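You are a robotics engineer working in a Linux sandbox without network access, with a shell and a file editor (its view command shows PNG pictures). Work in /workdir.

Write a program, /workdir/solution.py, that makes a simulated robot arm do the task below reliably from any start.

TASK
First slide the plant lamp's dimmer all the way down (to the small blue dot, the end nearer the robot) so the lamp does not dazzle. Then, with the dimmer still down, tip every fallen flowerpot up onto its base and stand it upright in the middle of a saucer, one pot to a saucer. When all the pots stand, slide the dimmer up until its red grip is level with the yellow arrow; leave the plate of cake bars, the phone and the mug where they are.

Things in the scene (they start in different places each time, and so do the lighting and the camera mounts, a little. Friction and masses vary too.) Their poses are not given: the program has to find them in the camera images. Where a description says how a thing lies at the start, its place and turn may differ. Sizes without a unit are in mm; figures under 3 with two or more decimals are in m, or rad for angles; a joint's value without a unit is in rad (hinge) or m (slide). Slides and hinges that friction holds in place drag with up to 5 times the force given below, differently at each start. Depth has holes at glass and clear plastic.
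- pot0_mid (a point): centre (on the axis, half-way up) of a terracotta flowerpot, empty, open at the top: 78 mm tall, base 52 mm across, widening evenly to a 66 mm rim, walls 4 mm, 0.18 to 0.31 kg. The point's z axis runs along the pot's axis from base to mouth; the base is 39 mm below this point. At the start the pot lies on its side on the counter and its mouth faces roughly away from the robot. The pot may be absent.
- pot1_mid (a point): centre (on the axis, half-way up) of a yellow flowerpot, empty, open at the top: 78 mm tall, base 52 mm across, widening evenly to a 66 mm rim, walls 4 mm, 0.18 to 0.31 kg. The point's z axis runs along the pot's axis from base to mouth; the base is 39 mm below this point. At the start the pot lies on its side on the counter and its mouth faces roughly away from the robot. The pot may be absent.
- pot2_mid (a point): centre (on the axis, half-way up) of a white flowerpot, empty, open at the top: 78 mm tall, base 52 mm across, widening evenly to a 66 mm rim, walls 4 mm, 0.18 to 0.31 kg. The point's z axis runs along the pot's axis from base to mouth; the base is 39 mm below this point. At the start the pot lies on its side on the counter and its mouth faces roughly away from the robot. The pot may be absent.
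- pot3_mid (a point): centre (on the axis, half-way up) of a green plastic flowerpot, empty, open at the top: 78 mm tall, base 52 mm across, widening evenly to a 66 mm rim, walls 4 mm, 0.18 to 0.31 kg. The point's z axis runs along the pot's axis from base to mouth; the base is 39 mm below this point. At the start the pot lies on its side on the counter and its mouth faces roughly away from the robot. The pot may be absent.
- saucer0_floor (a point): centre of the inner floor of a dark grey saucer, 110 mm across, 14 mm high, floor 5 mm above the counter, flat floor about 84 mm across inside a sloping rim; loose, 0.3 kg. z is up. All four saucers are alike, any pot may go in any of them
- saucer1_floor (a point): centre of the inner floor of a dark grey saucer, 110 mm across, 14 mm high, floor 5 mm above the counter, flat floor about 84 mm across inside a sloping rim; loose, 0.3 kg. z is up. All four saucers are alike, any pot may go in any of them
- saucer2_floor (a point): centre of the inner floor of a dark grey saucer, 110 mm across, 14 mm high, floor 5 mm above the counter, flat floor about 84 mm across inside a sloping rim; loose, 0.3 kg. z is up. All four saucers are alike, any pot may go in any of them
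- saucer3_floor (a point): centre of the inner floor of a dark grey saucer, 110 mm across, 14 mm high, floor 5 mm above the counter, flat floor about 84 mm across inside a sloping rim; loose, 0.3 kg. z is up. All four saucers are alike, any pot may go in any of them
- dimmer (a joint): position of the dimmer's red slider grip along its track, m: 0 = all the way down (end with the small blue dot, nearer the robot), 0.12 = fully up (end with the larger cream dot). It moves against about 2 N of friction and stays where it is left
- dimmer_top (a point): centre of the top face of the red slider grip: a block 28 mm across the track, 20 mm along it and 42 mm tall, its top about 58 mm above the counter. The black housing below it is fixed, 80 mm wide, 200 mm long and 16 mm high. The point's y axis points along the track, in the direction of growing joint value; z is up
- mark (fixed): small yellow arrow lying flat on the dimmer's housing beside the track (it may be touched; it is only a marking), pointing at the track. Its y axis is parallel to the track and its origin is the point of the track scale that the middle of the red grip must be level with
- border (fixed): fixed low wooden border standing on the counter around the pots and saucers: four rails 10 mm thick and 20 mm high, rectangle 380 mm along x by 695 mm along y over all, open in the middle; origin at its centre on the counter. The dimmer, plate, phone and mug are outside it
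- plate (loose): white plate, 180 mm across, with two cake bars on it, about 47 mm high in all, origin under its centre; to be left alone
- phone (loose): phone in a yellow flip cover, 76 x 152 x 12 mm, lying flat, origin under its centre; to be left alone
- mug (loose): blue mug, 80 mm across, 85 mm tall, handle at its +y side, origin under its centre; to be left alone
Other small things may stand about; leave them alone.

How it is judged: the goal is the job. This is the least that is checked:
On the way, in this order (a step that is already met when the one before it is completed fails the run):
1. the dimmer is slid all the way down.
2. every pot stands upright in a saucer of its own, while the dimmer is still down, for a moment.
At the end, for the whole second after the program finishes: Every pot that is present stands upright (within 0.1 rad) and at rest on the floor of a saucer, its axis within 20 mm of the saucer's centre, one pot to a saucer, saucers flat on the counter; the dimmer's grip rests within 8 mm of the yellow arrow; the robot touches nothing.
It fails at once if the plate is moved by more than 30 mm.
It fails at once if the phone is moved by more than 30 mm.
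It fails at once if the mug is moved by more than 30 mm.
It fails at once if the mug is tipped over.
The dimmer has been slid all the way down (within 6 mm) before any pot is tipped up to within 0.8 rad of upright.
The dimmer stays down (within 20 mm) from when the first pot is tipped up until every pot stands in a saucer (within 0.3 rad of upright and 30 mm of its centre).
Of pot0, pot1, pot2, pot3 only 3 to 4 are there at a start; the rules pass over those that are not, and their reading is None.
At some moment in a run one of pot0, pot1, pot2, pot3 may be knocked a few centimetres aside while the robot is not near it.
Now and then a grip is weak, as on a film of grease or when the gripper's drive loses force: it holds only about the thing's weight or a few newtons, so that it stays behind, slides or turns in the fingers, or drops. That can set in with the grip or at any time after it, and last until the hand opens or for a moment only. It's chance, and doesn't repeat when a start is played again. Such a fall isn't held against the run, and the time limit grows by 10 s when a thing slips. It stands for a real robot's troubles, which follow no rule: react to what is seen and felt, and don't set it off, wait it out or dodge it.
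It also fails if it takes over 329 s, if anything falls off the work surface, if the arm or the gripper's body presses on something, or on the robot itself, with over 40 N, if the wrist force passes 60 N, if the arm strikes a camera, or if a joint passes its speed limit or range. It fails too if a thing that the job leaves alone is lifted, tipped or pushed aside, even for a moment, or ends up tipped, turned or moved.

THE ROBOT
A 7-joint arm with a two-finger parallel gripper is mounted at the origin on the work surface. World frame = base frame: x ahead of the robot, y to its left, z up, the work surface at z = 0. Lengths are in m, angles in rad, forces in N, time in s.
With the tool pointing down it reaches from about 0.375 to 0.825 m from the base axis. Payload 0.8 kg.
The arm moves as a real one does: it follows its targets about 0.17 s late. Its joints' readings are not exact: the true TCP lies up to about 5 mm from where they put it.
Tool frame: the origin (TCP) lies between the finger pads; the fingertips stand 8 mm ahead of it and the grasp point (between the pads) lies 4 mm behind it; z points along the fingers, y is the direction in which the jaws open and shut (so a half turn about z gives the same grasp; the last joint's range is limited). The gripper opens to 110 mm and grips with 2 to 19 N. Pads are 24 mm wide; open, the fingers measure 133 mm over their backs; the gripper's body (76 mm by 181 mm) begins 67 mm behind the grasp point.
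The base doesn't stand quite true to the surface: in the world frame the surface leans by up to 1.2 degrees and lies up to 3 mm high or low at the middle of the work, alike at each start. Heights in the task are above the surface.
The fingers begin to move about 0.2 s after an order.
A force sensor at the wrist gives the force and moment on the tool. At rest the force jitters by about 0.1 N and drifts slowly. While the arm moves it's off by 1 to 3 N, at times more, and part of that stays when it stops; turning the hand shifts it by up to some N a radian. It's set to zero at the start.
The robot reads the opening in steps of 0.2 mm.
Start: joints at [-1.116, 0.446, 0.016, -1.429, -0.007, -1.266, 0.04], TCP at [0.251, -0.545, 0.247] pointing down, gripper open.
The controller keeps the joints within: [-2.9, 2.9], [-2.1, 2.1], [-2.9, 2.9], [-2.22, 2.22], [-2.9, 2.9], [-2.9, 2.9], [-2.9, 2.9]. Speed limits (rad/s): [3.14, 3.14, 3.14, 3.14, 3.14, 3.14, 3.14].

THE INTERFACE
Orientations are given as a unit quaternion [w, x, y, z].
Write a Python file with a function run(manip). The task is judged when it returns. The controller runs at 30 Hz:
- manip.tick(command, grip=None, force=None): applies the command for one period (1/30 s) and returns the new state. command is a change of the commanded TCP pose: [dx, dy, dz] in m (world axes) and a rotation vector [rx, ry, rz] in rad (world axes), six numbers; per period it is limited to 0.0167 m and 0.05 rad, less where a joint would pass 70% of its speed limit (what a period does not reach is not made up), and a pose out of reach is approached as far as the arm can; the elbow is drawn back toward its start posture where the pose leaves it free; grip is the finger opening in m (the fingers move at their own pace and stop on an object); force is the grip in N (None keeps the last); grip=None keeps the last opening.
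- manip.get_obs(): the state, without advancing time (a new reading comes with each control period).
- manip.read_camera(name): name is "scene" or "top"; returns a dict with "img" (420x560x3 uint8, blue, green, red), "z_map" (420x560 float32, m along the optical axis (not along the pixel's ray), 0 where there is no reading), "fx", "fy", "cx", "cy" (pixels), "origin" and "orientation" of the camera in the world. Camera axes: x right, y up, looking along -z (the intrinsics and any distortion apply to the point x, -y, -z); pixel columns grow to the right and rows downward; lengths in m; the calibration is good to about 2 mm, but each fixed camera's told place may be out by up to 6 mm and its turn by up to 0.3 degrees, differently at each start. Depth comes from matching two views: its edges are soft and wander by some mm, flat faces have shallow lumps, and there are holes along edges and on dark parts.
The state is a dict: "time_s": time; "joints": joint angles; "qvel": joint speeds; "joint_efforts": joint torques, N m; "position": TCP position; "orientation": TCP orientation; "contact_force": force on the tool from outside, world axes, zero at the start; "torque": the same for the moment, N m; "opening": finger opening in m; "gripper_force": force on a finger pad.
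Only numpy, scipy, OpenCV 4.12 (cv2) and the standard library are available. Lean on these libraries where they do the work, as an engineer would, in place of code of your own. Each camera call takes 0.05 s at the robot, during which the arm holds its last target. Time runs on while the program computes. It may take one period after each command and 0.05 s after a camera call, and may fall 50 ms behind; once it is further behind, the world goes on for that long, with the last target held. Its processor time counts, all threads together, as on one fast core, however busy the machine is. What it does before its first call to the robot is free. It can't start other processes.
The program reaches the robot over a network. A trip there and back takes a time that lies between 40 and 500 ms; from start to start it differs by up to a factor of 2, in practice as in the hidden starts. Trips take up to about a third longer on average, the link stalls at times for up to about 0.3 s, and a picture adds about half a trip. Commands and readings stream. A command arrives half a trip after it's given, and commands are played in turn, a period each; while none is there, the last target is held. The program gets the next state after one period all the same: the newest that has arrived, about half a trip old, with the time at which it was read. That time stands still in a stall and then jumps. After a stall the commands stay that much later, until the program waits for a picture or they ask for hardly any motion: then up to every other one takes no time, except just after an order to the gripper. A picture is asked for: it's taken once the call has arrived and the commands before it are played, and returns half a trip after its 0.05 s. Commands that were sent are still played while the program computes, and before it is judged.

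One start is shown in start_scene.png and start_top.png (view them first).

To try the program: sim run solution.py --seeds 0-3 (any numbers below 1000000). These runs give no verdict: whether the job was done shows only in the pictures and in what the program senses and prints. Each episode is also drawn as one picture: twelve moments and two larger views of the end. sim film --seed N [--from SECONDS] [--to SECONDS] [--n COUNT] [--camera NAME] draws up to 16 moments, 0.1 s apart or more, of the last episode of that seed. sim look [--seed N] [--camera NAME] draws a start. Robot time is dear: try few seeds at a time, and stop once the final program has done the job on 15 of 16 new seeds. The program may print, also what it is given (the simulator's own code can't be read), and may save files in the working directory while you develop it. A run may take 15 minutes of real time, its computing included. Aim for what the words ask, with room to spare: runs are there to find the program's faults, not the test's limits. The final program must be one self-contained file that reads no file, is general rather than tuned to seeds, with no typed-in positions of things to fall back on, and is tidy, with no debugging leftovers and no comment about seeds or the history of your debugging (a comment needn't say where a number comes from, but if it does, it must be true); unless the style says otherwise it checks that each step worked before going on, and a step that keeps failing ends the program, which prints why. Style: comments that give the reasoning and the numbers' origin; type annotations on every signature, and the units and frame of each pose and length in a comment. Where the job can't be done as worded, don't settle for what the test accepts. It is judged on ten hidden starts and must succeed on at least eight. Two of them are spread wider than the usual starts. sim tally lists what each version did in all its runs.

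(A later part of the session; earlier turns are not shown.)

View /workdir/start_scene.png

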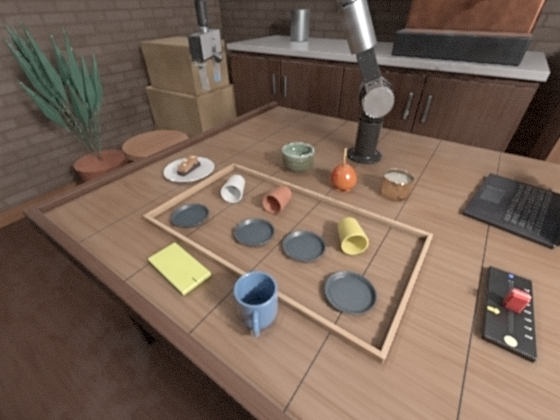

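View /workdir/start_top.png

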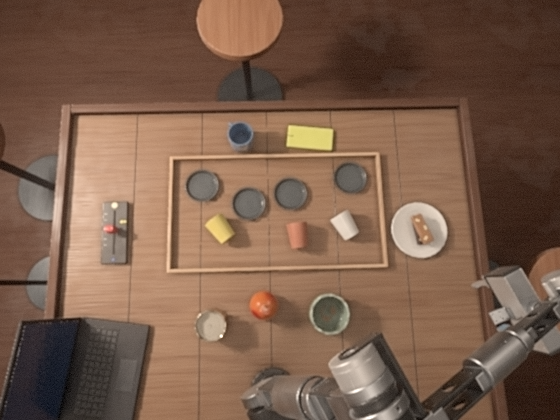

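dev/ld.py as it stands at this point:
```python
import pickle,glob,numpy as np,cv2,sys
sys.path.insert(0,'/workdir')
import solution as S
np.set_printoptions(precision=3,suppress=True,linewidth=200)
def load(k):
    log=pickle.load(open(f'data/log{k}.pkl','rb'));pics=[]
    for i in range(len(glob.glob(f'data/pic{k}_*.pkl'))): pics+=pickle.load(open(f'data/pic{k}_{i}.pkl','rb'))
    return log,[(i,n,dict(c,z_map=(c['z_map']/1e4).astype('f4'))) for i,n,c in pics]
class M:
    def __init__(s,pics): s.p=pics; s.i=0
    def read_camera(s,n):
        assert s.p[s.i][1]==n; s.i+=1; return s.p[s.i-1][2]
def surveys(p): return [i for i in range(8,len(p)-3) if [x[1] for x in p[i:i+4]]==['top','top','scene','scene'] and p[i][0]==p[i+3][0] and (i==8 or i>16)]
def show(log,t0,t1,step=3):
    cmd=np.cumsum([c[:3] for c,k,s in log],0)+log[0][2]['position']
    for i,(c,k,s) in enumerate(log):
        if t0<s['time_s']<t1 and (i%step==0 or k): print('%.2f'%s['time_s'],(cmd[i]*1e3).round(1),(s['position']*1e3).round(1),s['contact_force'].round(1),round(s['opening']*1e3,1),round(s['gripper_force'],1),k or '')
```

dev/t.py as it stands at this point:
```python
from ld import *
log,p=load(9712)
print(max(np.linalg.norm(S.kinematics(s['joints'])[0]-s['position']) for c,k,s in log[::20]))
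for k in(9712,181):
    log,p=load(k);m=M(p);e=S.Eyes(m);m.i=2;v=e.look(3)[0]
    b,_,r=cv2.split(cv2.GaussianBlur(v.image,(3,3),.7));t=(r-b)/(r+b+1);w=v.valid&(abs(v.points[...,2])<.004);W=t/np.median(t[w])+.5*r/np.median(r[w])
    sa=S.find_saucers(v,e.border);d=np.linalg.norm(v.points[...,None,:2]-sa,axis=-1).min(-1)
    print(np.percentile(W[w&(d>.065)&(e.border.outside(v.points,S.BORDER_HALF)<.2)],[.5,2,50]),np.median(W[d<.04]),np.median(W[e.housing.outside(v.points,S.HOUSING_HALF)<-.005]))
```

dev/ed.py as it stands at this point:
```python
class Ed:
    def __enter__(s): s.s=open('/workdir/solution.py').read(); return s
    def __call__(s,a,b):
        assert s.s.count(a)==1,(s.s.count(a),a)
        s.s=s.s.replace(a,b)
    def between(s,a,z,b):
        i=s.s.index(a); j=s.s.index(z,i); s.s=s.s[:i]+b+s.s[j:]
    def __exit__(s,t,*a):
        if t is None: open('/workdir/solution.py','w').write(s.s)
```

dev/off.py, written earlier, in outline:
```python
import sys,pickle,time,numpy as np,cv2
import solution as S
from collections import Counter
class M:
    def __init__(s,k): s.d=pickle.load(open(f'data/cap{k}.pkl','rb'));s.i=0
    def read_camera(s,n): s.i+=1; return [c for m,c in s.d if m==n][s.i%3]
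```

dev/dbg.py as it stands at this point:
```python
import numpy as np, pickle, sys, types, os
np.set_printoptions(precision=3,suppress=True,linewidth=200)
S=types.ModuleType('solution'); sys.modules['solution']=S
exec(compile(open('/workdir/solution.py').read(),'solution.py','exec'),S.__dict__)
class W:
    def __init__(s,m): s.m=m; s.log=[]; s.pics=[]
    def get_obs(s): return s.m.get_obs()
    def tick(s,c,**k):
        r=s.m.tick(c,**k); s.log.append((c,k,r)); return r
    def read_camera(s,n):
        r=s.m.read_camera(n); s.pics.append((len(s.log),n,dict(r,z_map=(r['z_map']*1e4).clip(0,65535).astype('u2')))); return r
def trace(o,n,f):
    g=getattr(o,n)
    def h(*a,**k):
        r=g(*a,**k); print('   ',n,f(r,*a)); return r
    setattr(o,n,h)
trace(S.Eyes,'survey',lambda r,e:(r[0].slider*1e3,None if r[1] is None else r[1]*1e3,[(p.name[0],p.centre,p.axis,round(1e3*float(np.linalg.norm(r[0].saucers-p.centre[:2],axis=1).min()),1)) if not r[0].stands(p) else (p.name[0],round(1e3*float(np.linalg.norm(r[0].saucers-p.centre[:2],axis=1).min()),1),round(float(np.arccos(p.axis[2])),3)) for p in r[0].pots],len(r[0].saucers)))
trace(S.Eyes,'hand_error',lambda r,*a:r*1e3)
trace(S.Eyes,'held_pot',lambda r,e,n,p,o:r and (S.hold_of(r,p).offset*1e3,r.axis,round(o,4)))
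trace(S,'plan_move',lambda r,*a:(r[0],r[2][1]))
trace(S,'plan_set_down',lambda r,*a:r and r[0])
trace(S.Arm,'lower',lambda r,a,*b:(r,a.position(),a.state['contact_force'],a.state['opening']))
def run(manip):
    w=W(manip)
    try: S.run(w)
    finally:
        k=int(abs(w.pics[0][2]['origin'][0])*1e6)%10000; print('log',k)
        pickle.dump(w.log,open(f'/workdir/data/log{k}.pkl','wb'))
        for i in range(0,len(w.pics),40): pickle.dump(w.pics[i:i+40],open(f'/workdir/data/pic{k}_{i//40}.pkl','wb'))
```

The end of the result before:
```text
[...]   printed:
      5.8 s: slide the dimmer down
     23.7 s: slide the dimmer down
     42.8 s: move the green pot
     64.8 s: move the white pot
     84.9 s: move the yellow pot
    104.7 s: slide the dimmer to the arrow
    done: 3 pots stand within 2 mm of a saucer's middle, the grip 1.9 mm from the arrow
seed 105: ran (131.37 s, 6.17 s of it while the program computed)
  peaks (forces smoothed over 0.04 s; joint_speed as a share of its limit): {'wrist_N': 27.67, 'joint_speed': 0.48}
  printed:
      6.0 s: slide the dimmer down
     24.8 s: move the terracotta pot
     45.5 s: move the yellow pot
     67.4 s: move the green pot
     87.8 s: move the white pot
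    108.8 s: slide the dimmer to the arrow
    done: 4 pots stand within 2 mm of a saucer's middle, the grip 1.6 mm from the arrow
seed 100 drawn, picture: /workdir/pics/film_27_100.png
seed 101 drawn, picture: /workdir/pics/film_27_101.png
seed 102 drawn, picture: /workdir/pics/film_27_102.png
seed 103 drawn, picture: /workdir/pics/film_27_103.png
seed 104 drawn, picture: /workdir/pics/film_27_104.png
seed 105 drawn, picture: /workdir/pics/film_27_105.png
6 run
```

```bash
cd /workdir; cat > dev/m.py <<'E'
import cv2,glob,sys,numpy as np
ims=[]
for s in sys.argv[1:]:
    f=sorted(glob.glob(f'pics/film_*_{s}.png'),key=lambda f:int(f.split('_')[1]))[-1];im=cv2.imread(f)[675:]
    im=np.hstack([im[90:330,100:520],im[130:420,720:1200][25:265]]);cv2.putText(im,s,(5,20),0,.7,(0,255,255),2);ims.append(im)
if len(ims)%2: ims.append(ims[0]*0)
cv2.imwrite('dev/a.png',np.vstack([np.hstack(ims[i:i+2]) for i in range(0,len(ims),2)]))
E
python3 dev/m.py 100 101 102 103 104 105; sim film --seed 104 --from 12 --to 40 --n 12 --camera scene
```

View /workdir/dev/a.png

```text
picture: /workdir/pics/part_2_104.png
```

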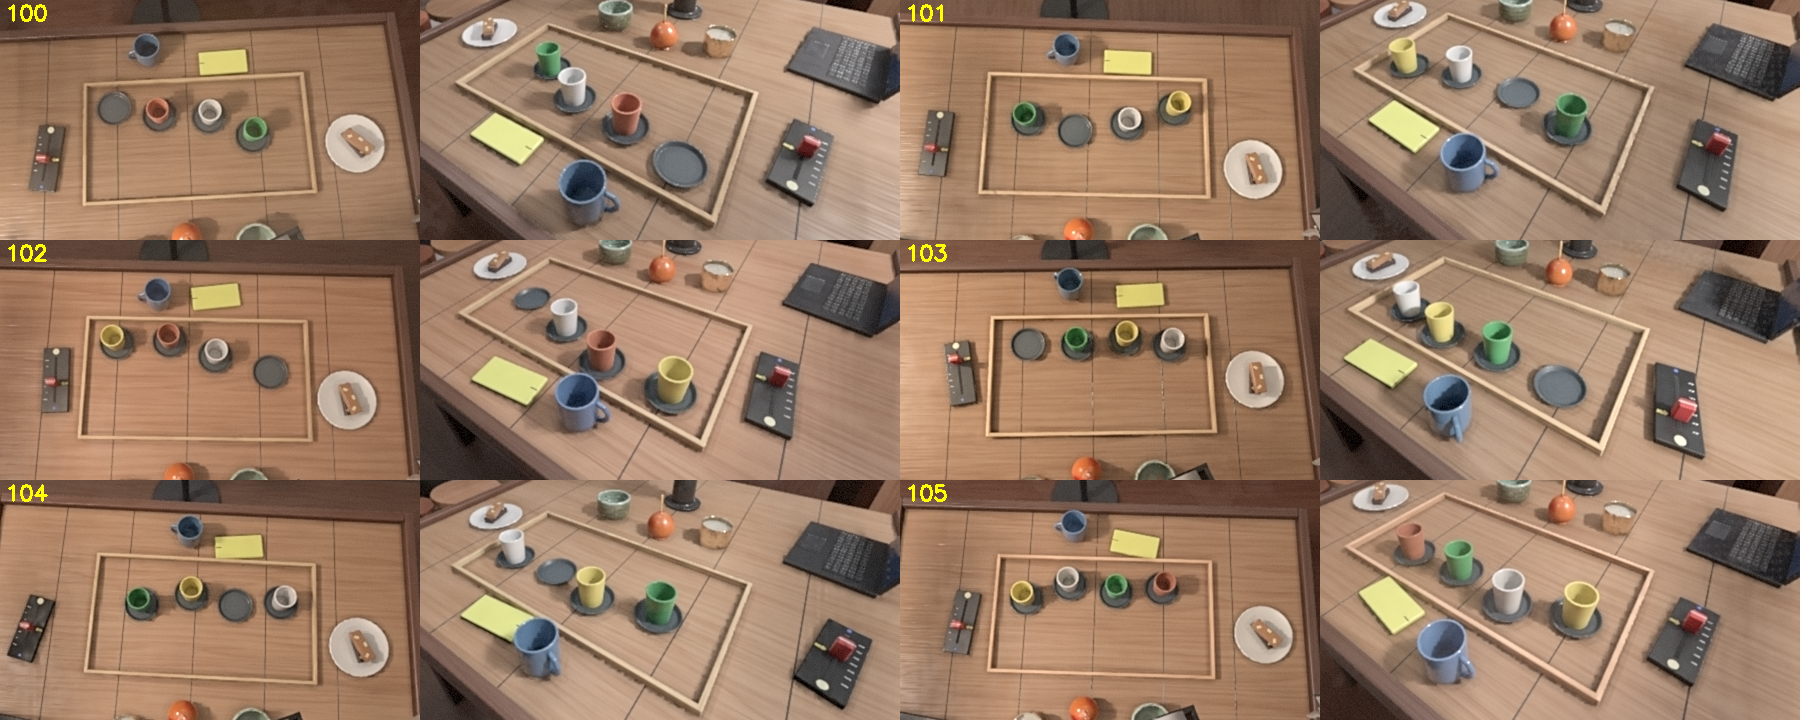

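```bash
cd /workdir; python3 - <<'E'
s=open('dev/dbg.py').read()
open('dev/dim.py','w').write(s.replace("def run(manip):","""
def stop(job,scene): raise S.Failure('enough')
S.Job.move_pot=stop
trace(S,'slide_dimmer',lambda r,*a:r)
def run(manip):"""))
E
sim run dev/dim.py --seeds 104 | cut -c1-130 | tee dev/o.txt; k=$(grep -o 'log [0-9]*' dev/o.txt | cut -d' ' -f2); cd dev; python3 -c "
from ld import *
show(pickle.load(open('../data/log$k.pkl','rb')),11.5,20,5)"
```

```text
seed 104: ran (44.98 s, 1.68 s of it while the program computed)
  peaks (forces smoothed over 0.04 s; joint_speed as a share of its limit): {'wrist_N': 23.47, 'joint_speed': 0.2}
  printed:
        survey (array([19.641, -3.255]), array([  6.199, -29.358]), [('y', array([ 0.473, -0.005,  0.029]), array([ 0.998, -0.033,
        hand_error [-5.172 -0.843  1.034]
      5.8 s: slide the dimmer down
        lower (False, array([0.494, 0.505, 0.044]), array([-0.747,  0.828, -0.056]), 0.049965999999999997)
        slide_dimmer True
        survey (array([-53.545,  -5.168]), array([  6.313, -28.807]), [('y', array([ 0.472, -0.005,  0.029]), array([ 0.997, -0.04
     23.6 s: slide the dimmer down
        lower (False, array([0.423, 0.52 , 0.044]), array([-1.253,  0.765,  0.059]), 0.049965999999999997)
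        slide_dimmer True
        survey (array([-53.588,  -5.295]), array([  6.276, -28.758]), [('y', array([ 0.52 , -0.021,  0.028]), array([0.993, 0.06 ,
    stopped: enough
    log 3949
seed 104 drawn, picture: /workdir/pics/film_28_104.png
1 run
11.61 [499.2 506.4  34.3] [499.  506.1  34.6] [-0.8  1.1  0.1] 50.0 0.0 
11.71 [499.2 506.4  34.3] [498.8 505.9  34.2] [-1.1  0.8 -0.1] 50.0 0.0 {'grip': 0.0, 'force': 12.0}
11.78 [499.2 506.4  34.3] [498.6 505.8  34. ] [-1.1  0.8 -0. ] 50.0 0.0 
11.94 [499.2 506.4  34.3] [498.2 505.4  33.5] [-0.9  0.9 -0.3] 49.5 0.0 
12.11 [499.2 506.4  34.3] [497.8 505.   33.2] [-0.9  0.9 -0.2] 30.0 0.0 
12.28 [499.2 506.4  34.3] [498.4 504.7  33. ] [-0.8 -0.7 -0.3] 20.1 12.0 
12.43 [499.1 506.4  34.3] [498.5 504.7  33.1] [-1.1 -1.1 -1.7] 20.1 12.0 
12.60 [496.  507.4  34.3] [498.5 504.7  33.1] [-1.2 -1.8 -2.6] 20.1 12.0 
12.78 [489.2 509.4  34.2] [498.4 504.8  33.1] [ 1.3 -3.3 -5.9] 20.1 12.0 
12.94 [479.7 512.   34.1] [497.1 505.1  33. ] [ 2.4 -5.9 -2.3] 20.1 12.0 
13.11 [468.5 514.9  34. ] [489.2 506.9  32.9] [ 2.1 -7.  -1.6] 20.1 12.0 
13.28 [456.6 517.8  33.9] [478.8 509.3  32.8] [ 2.2 -7.2 -1.6] 20.1 12.0 
13.44 [445.1 520.3  33.7] [467.3 511.9  32.7] [ 2.  -7.7 -1.2] 20.1 12.0 
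13.61 [434.8 522.4  33.6] [455.6 514.5  32.6] [ 1.9 -8.2 -1.3] 20.1 12.0 
13.78 [426.9 523.9  33.6] [444.8 516.9  32.5] [ 1.9 -8.  -0.8] 20.1 12.0 
13.94 [422.2 524.7  33.5] [436.  518.9  32.4] [ 2.1 -7.8 -1.5] 20.1 12.0 
14.11 [421.4 524.9  33.5] [430.1 520.2  32.3] [ 1.9 -7.7 -0.9] 20.1 12.0 
14.28 [421.4 524.9  33.5] [427.9 520.7  32.3] [ 1.6 -7.5 -0.5] 20.1 12.0 
14.44 [421.4 524.9  33.5] [427.6 520.8  32.3] [ 1.8 -7.5 -1.5] 20.1 12.0 
14.61 [420.4 525.1  33.5] [427.3 520.8  32.3] [ 1.7 -7.4 -2.2] 20.1 12.1 
14.78 [416.6 526.1  33.5] [426.7 521.   32.3] [ 1.7 -7.8 -0.6] 20.1 12.1 
14.94 [416.6 526.1  33.5] [425.7 521.2  32.3] [ 5.  -6.9 -3.3] 20.1 12.1 
15.10 [416.6 526.1  33.5] [425.7 521.2  32.3] [ 5.5 -7.  -3.5] 20.1 12.1 
15.28 [416.6 526.1  33.5] [425.7 521.2  32.3] [ 6.  -6.5 -4.5] 20.1 12.1 
15.44 [412.7 527.2  33.4] [425.6 521.2  32.3] [ 6.4 -6.4 -5.8] 20.1 12.1 
15.61 [411.7 527.4  33.4] [425.6 521.2  32.3] [ 9.8 -5.8 -6.3] 20.1 12.1 
15.78 [411.7 527.4  33.4] [425.5 521.2  32.3] [11.3 -5.3 -7.7] 20.3 12.1 
15.94 [411.7 527.4  33.4] [425.5 521.2  32.3] [11.6 -4.9 -8.1] 20.3 12.1 
16.11 [409.8 527.9  33.4] [425.5 521.2  32.3] [12.  -4.4 -9.2] 20.3 12.1 
16.27 [406.9 528.7  33.4] [425.5 521.2  32.3] [14.1 -4.6 -9.4] 20.3 12.1 
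16.44 [406.9 528.7  33.4] [425.4 521.2  32.3] [ 17.2  -3.3 -11.9] 20.3 12.1 
16.61 [406.9 528.7  33.4] [425.4 521.2  32.3] [ 17.7  -3.2 -12. ] 20.3 12.1 
16.77 [407.3 528.6  33.4] [425.4 521.2  32.4] [ 18.1  -3.1 -12.8] 20.3 12.1 
16.94 [416.4 526.3  33.5] [425.4 521.2  32.3] [ 17.9  -2.4 -13.5] 20.3 12.1 
17.11 [425.6 523.8  33.5] [425.5 521.1  32.4] [ 12.1   2.3 -15.4] 20.3 12.1 
17.18 [425.9 523.7  33.6] [425.6 521.1  32.3] [  7.4   1.1 -11.7] 20.3 12.0 {'grip': 0.05, 'force': 12.0}
17.27 [425.9 523.7  33.6] [425.7 521.2  32.3] [ 2.7 -0.9 -7.9] 20.1 11.9 
17.44 [425.9 523.7  33.6] [425.4 523.2  33.2] [-0.9  0.8 -0.1] 23.2 0.0 
17.61 [425.9 523.7  33.6] [424.6 526.8  34.5] [-0.9  0.5 -0. ] 44.7 0.0 
17.77 [425.9 523.7  33.6] [424.9 526.4  34.5] [-0.9  0.6 -0.1] 49.8 0.0 
17.94 [425.9 523.7  34.3] [425.5 525.8  34.5] [-1.3  0.6  0. ] 50.0 0.0 
18.11 [425.8 523.9  54.6] [425.2 525.1  34.5] [-1.1  0.5 -0.6] 50.0 0.0 
18.27 [425.5 524.1  87.3] [423.2 522.2  44.8] [-1.3  0.5 -0.5] 50.0 0.0 
18.43 [425.3 524.3 111.8] [424.5 523.3  75.4] [-1.4  0.1  0.5] 50.0 0.0 
18.61 [425.2 524.4 122.2] [425.7 523.8 104.2] [-0.8 -0.1  0.3] 50.0 0.0 
18.77 [425.  524.7 154. ] [425.4 522.9 118.2] [-1.4  0.2 -0.6] 50.0 0.0 
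18.94 [424.8 524.9 178.6] [426.  522.8 144.3] [-0.9  0.7 -0.2] 50.0 0.0 
19.11 [427.6 522.4 179.8] [426.3 524.1 171.3] [-1.4  0.6  0.1] 50.0 0.0 
19.27 [438.5 512.3 180.6] [427.  522.8 178.5] [-1.1  0.9  0.1] 50.0 0.0 
19.44 [456.6 494.6 181.9] [433.2 516.8 179.3] [-1.5  0.9 -0.5] 50.0 0.0 
19.61 [480.2 469.2 183.8] [450.3 500.7 181.1] [-0.7  1.4 -0.1] 50.0 0.0 
19.77 [507.7 436.1 186.2] [473.7 476.8 183.5] [-1.4  0.6  0.3] 50.0 0.0 
19.94 [537.1 395.  189. ] [500.8 446.  186.4] [-1.3  0.6  0.1] 50.0 0.0
```

```bash
cd /workdir; cat > dev/t.py <<'E'
from ld import *
log,p=load(3949);m=M(p);e=S.Eyes(m);ims=[];print(e.housing,e.corrections)
for i in surveys(p)[:2]:
    m.i=i;v=e.look(2)
    for w in v:
        g=e.housing.place(S.ground_grid(np.zeros(2),np.array([.13,.07]),.0004))[::-1,::-1]
        im=np.nan_to_num(w.sample(w.image,g,.016)).astype('u1');c=np.array(im.shape[1::-1])//2
        cv2.rectangle(im,tuple(c-[100,250]),tuple(c+[100,250]),(0,255,0),1);cv2.line(im,tuple(c+[-110,150]),tuple(c+[110,150]),(0,255,0),1);cv2.line(im,tuple(c-[0,250]),tuple(c+[0,250]),(0,255,0),1);ims.append(im)
        print(i,S.find_slider(w,e.housing)*1e3,S.find_arrow(w,e.housing)*1e3)
ims.append(cv2.cvtColor(((v[0].sample(v[0].darkness(),g,.016)+1)*127).astype('u1'),cv2.COLOR_GRAY2BGR))
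cv2.imwrite('dev/a.png',np.hstack(ims))
E
python3 dev/t.py
```

View /workdir/dev/a.png

```text
Rectangle(centre=array([0.475, 0.513]), angle=-0.2356194490192345) {'top': (array([[ 1.   ,  0.   ,  0.007],
       [ 0.   ,  1.   , -0.006],
       [-0.007,  0.006,  1.   ]]), array([ 0.   , -0.   ,  0.007])), 'scene': (array([[ 1.   ,  0.   ,  0.009],
       [ 0.   ,  1.   , -0.011],
       [-0.009,  0.011,  1.   ]]), array([-0.005,  0.001,  0.003]))}
8 [21.766 -2.514] [  6.566 -28.801]
8 [19.547 -3.499] [  7.689 -29.655]
18 [-54.733  -5.472] [  6.94  -27.916]
18 [-50.349  -4.516] [  7.668 -29.487]
```

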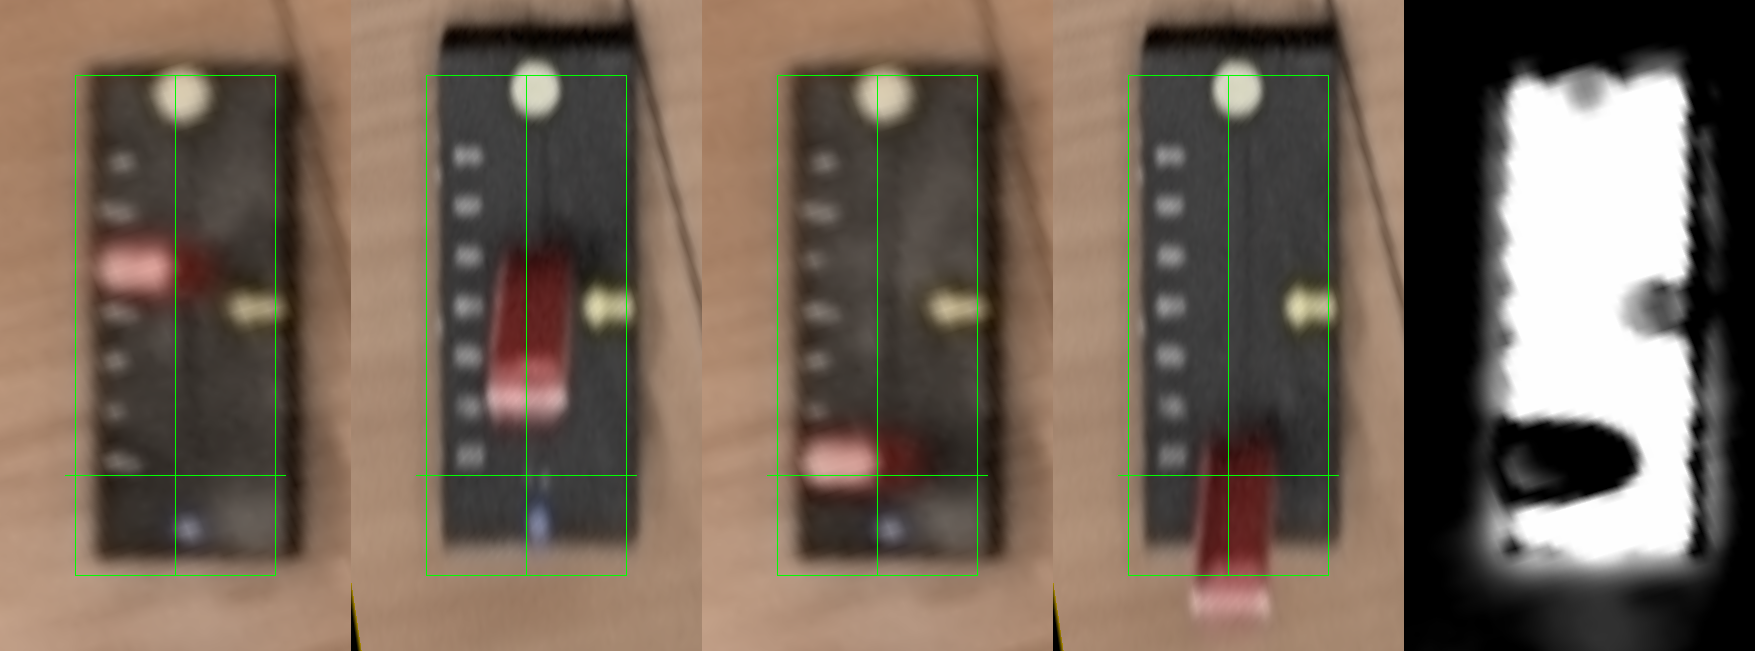

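```bash
cd /workdir/dev; python3 - <<'E'
from ed import Ed
with Ed() as r:
    r('''        raise Failure("the dimmer is not to be seen")
    return housing
''','''        raise Failure("the dimmer is not to be seen")
    # Glare on the wood can shift the outline by some mm; the blue dot pins down the lower end.
    blue, _, red = cv2.split(top.image)
    dot = locate_on_track(top, housing, blue - red + 10, HOUSING_HEIGHT,
                          lambda local: np.linalg.norm(local - BLUE_DOT, axis=-1) < 0.018, 14.0)
    return housing if dot is None else Rectangle(housing.place(dot - BLUE_DOT), housing.angle)
''')
    r('''MIN_POTS = 3
''','''MIN_POTS = 3
BLUE_DOT = np.array([-0.0865, 0.0])  # m from the housing's middle, along and across; from pictures
''')
E
cd ..; cat > dev/t.py <<'E'
from ld import *
import off
lt=S.locate_on_track
def l(v,h,s,hh,z,least):
    r=lt(v,h,s,hh,z,least)
    if least==14:
        g=S.ground_grid(np.zeros(2),S.HOUSING_HALF+.02,.001);w=v.sample(s,h.place(g),hh)[z(g)];print('dot',None if r is None else r*1e3,w.max().round(),np.median(w).round(),end=' ')
    return r
S.locate_on_track=l
for k in (3949,9712,181):
    log,p=load(k);m=M(p);e=S.Eyes(m);m.i=surveys(p)[1];print(k,e.survey()[0].slider*1e3)
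for k in range(6): S.Eyes(off.M(k));print()
E
python3 dev/t.py
```

```text
dot [-79.627  -4.368] 19.0 -1.0 3949 [-59.457  -0.634]
dot [-85.583   0.302] 18.0 -9.0 9712 [-60.194  -2.117]
dot None 3.0 -14.0 181 [-57.423  -2.661]
dot [-84.675  -2.314] 24.0 -1.0 
dot None 14.0 -7.0 
dot [-85.753  -0.957] 20.0 -2.0 
dot None 12.0 -9.0 
dot [-84.782  -1.09 ] 15.0 -7.0 
dot [-86.569  -1.477] 22.0 -1.0
```

```bash
cd /workdir/dev; python3 - <<'E'
from ed import Ed
with Ed() as r:
    r('''    blue, _, red = cv2.split(top.image)
    dot = locate_on_track(top, housing, blue - red + 10, HOUSING_HEIGHT,
                          lambda local: np.linalg.norm(local - BLUE_DOT, axis=-1) < 0.018, 14.0)
''','''    blueness = top.image[..., 0] - top.image[..., 2]
    blueness -= np.median(blueness[top.valid & (housing.outside(top.points, HOUSING_HALF) < -0.01)])
    dot = locate_on_track(top, housing, blueness, HOUSING_HEIGHT,
                          lambda local: np.linalg.norm(local - BLUE_DOT, axis=-1) < 0.018, 12.0)
''')
E
cd ..; sed -i 's/least==14/least==12/' dev/t.py; python3 dev/t.py; sim run solution.py --seeds 200-207
```

```text
dot [-79.267  -4.26 ] 21.0 2.0 3949 [-59.812  -0.733]
dot [-84.858   0.415] 32.0 5.0 9712 [-60.91   -2.208]
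dot [-84.371  -2.267] 20.0 3.0 181 [-59.582  -0.382]
dot [-84.346  -2.188] 30.0 5.0 
dot [-85.218  -0.336] 23.0 3.0 
dot [-85.215  -0.968] 26.0 4.0 
dot [-85.751  -0.791] 24.0 4.0 
dot [-83.915  -1.047] 25.0 3.0 
dot [-86.192  -1.352] 30.0 7.0 
seed 200: ran (130.35 s, 6.75 s of it while the program computed)
  peaks (forces smoothed over 0.04 s; joint_speed as a share of its limit): {'wrist_N': 23.77, 'joint_speed': 0.52}
  printed:
      6.1 s: slide the dimmer down
     24.0 s: move the white pot
     45.6 s: move the terracotta pot
     65.8 s: move the yellow pot
     87.9 s: move the green pot
    107.7 s: slide the dimmer to the arrow
    done: 4 pots stand within 3 mm of a saucer's middle, the grip 2.5 mm from the arrow
seed 201: ran (130.72 s, 6.03 s of it while the program computed)
  peaks (forces smoothed over 0.04 s; joint_speed as a share of its limit): {'wrist_N': 24.12, 'joint_speed': 0.51}
  printed:
      5.9 s: slide the dimmer down
     24.3 s: move the terracotta pot
     45.9 s: move the yellow pot
     68.2 s: move the green pot
     88.2 s: move the white pot
    108.2 s: slide the dimmer to the arrow
    done: 4 pots stand within 2 mm of a saucer's middle, the grip 1.3 mm from the arrow
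seed 202: ran (118.42 s, 4.58 s of it while the program computed)
  peaks (forces smoothed over 0.04 s; joint_speed as a share of its limit): {'wrist_N': 25.11, 'joint_speed': 0.57}
  printed:
      5.7 s: slide the dimmer down
     21.8 s: move the green pot
     43.5 s: move the terracotta pot
     59.5 s: move the yellow pot
     78.7 s: move the terracotta pot
     97.6 s: slide the dimmer to the arrow
    done: 3 pots stand within 4 mm of a saucer's middle, the grip 3.3 mm from the arrow
seed 203: ran (112.22 s, 4.44 s of it while the program computed)
  peaks (forces smoothed over 0.04 s; joint_speed as a share of its limit): {'wrist_N': 27.55, 'joint_speed': 0.51}
  printed:
      6.3 s: slide the dimmer down
     25.4 s: move the yellow pot
     47.7 s: move the green pot
     69.0 s: move the white pot
     89.9 s: slide the dimmer to the arrow
    done: 3 pots stand within 3 mm of a saucer's middle, the grip 0.4 mm from the arrow
seed 204: ran (117.49 s, 5.67 s of it while the program computed)
  peaks (forces smoothed over 0.04 s; joint_speed as a share of its limit): {'wrist_N': 24.24, 'joint_speed': 0.5}
  printed:
      5.7 s: slide the dimmer down
     24.9 s: move the yellow pot
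     30.2 s: recover: the terracotta pot has moved since the survey
     35.5 s: move the terracotta pot
     55.9 s: move the green pot
     74.8 s: move the yellow pot
     96.0 s: slide the dimmer to the arrow
    done: 3 pots stand within 2 mm of a saucer's middle, the grip 0.5 mm from the arrow
seed 205: ran (104.37 s, 4.33 s of it while the program computed)
  peaks (forces smoothed over 0.04 s; joint_speed as a share of its limit): {'wrist_N': 27.19, 'joint_speed': 0.52}
  printed:
      6.2 s: slide the dimmer down
     23.8 s: move the terracotta pot
     45.9 s: move the green pot
     65.2 s: move the yellow pot
     83.9 s: slide the dimmer to the arrow
    done: 3 pots stand within 2 mm of a saucer's middle, the grip 1.4 mm from the arrow
seed 206: ran (126.67 s, 5.49 s of it while the program computed)
  peaks (forces smoothed over 0.04 s; joint_speed as a share of its limit): {'wrist_N': 25.45, 'joint_speed': 0.5}
  printed:
      5.9 s: slide the dimmer down
     24.0 s: move the yellow pot
     44.1 s: move the white pot
     65.3 s: move the white pot
     84.8 s: move the green pot
    104.9 s: slide the dimmer to the arrow
    done: 3 pots stand within 4 mm of a saucer's middle, the grip 0.7 mm from the arrow
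seed 207: ran (132.99 s, 5.72 s of it while the program computed)
  peaks (forces smoothed over 0.04 s; joint_speed as a share of its limit): {'wrist_N': 25.65, 'joint_speed': 0.55}
  printed:
      5.9 s: slide the dimmer down
     24.2 s: move the green pot
     46.5 s: move the white pot
     50.8 s: recover: the white pot has moved since the survey
     55.6 s: move the yellow pot
     72.4 s: move the yellow pot
     91.0 s: move the white pot
    111.9 s: slide the dimmer to the arrow
    done: 3 pots stand within 2 mm of a saucer's middle, the grip 1.3 mm from the arrow
seed 200 drawn, picture: /workdir/pics/film_36_200.png
seed 201 drawn, picture: /workdir/pics/film_36_201.png
seed 202 drawn, picture: /workdir/pics/film_36_202.png
seed 203 drawn, picture: /workdir/pics/film_36_203.png
seed 204 drawn, picture: /workdir/pics/film_36_204.png
seed 205 drawn, picture: /workdir/pics/film_36_205.png
seed 206 drawn, picture: /workdir/pics/film_36_206.png
seed 207 drawn, picture: /workdir/pics/film_36_207.png
8 run
```

```bash
cd /workdir; sim film --seed 206 --from 52 --to 67 --n 8 --camera scene; sim film --seed 202 --from 43 --to 60 --n 4 --camera top;  sim film --seed 207 --from 55 --to 73 --n 4 --camera top; python3 - <<'E'
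import cv2,glob,numpy as np
ims=[cv2.imread(sorted(glob.glob(f'pics/part_*_{s}.png'))[-1]) for s in(206,202,207)]
w=ims[0].shape[1];cv2.imwrite('dev/b.png',np.vstack([cv2.resize(i,(w,i.shape[0]*w//i.shape[1])) for i in ims]))
E
sim run solution.py --seeds 208-215; python3 dev/m.py 20{0..7}; cp dev/a.png dev/c.png; python3 dev/m.py 208 209 21{0..5}
```

View /workdir/dev/b.png

View /workdir/dev/c.png

View /workdir/dev/a.png

```text
picture: /workdir/pics/part_3_206.png
picture: /workdir/pics/part_4_202.png
picture: /workdir/pics/part_5_207.png
seed 208: ran (124.11 s, 4.87 s of it while the program computed)
  peaks (forces smoothed over 0.04 s; joint_speed as a share of its limit): {'wrist_N': 32.79, 'joint_speed': 0.5}
  printed:
      6.3 s: slide the dimmer down
     24.3 s: move the yellow pot
     45.7 s: move the white pot
     65.9 s: move the terracotta pot
     75.2 s: recover: the hand ran into something
     80.9 s: move the terracotta pot
    100.8 s: slide the dimmer to the arrow
    done: 3 pots stand within 1 mm of a saucer's middle, the grip 0.9 mm from the arrow
seed 209: ran (120.94 s, 4.86 s of it while the program computed)
  peaks (forces smoothed over 0.04 s; joint_speed as a share of its limit): {'wrist_N': 20.77, 'joint_speed': 0.51}
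  printed:
      5.6 s: slide the dimmer down
     22.6 s: move the terracotta pot
     33.1 s: recover: the terracotta pot is not in the fingers
     39.0 s: move the green pot
     57.5 s: move the terracotta pot
     78.6 s: move the white pot
     99.1 s: slide the dimmer to the arrow
    done: 3 pots stand within 3 mm of a saucer's middle, the grip 0.9 mm from the arrow
seed 210: ran (127.17 s, 6.15 s of it while the program computed)
  peaks (forces smoothed over 0.04 s; joint_speed as a share of its limit): {'wrist_N': 29.03, 'joint_speed': 0.5}
  printed:
      5.9 s: slide the dimmer down
     23.7 s: move the white pot
     46.3 s: move the yellow pot
     66.2 s: move the terracotta pot
     85.2 s: move the green pot
    106.3 s: slide the dimmer to the arrow
    done: 4 pots stand within 3 mm of a saucer's middle, the grip 1.4 mm from the arrow
seed 211: ran (98.77 s, 4.97 s of it while the program computed)
  peaks (forces smoothed over 0.04 s; joint_speed as a share of its limit): {'wrist_N': 36.72, 'joint_speed': 0.49}
  printed:
      5.6 s: slide the dimmer down
     24.3 s: move the white pot
     44.0 s: move the terracotta pot
     63.8 s: move the yellow pot
     84.4 s: move the green pot
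     95.0 s: recover: the hand ran into something
    stopped: the hand ran into something
seed 212: ran (108.79 s, 4.22 s of it while the program computed)
  peaks (forces smoothed over 0.04 s; joint_speed as a share of its limit): {'wrist_N': 20.6, 'joint_speed': 0.5}
  printed:
      6.0 s: slide the dimmer down
     25.0 s: move the yellow pot
     45.8 s: move the green pot
     65.2 s: move the terracotta pot
     86.9 s: slide the dimmer to the arrow
    done: 3 pots stand within 3 mm of a saucer's middle, the grip 1.1 mm from the arrow
seed 213: ran (127.32 s, 6.42 s of it while the program computed)
  peaks (forces smoothed over 0.04 s; joint_speed as a share of its limit): {'wrist_N': 28.86, 'joint_speed': 0.48}
  printed:
      6.0 s: slide the dimmer down
     23.1 s: move the terracotta pot
     44.9 s: move the yellow pot
     64.8 s: move the green pot
     86.3 s: move the white pot
    105.5 s: slide the dimmer to the arrow
    done: 4 pots stand within 3 mm of a saucer's middle, the grip 1.1 mm from the arrow
seed 214: ran (129.13 s, 5.4 s of it while the program computed)
  peaks (forces smoothed over 0.04 s; joint_speed as a share of its limit): {'wrist_N': 29.05, 'joint_speed': 0.49}
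  printed:
      5.9 s: slide the dimmer down
     24.1 s: move the white pot
     43.6 s: move the green pot
     65.7 s: move the yellow pot
     86.5 s: move the terracotta pot
    107.0 s: slide the dimmer to the arrow
    done: 4 pots stand within 5 mm of a saucer's middle, the grip 0.8 mm from the arrow
seed 215: ran (179.44 s, 9.57 s of it while the program computed)
  peaks (forces smoothed over 0.04 s; joint_speed as a share of its limit): {'wrist_N': 36.34, 'joint_speed': 0.53}
  printed:
      6.0 s: slide the dimmer down
     24.7 s: move the white pot
     46.8 s: move the yellow pot
     68.5 s: move the green pot
     91.8 s: move the terracotta pot
    101.0 s: recover: the hand ran into something
    107.0 s: move the terracotta pot
    116.1 s: recover: the hand ran into something
    122.2 s: move the terracotta pot
    138.4 s: move the terracotta pot
    156.9 s: slide the dimmer to the arrow
    done: 4 pots stand within 2 mm of a saucer's middle, the grip 0.3 mm from the arrow
seed 208 drawn, picture: /workdir/pics/film_44_208.png
seed 209 drawn, picture: /workdir/pics/film_44_209.png
seed 210 drawn, picture: /workdir/pics/film_44_210.png
seed 211 drawn, picture: /workdir/pics/film_44_211.png
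seed 212 drawn, picture: /workdir/pics/film_44_212.png
seed 213 drawn, picture: /workdir/pics/film_44_213.png
seed 214 drawn, picture: /workdir/pics/film_44_214.png
seed 215 drawn, picture: /workdir/pics/film_44_215.png
8 run
```

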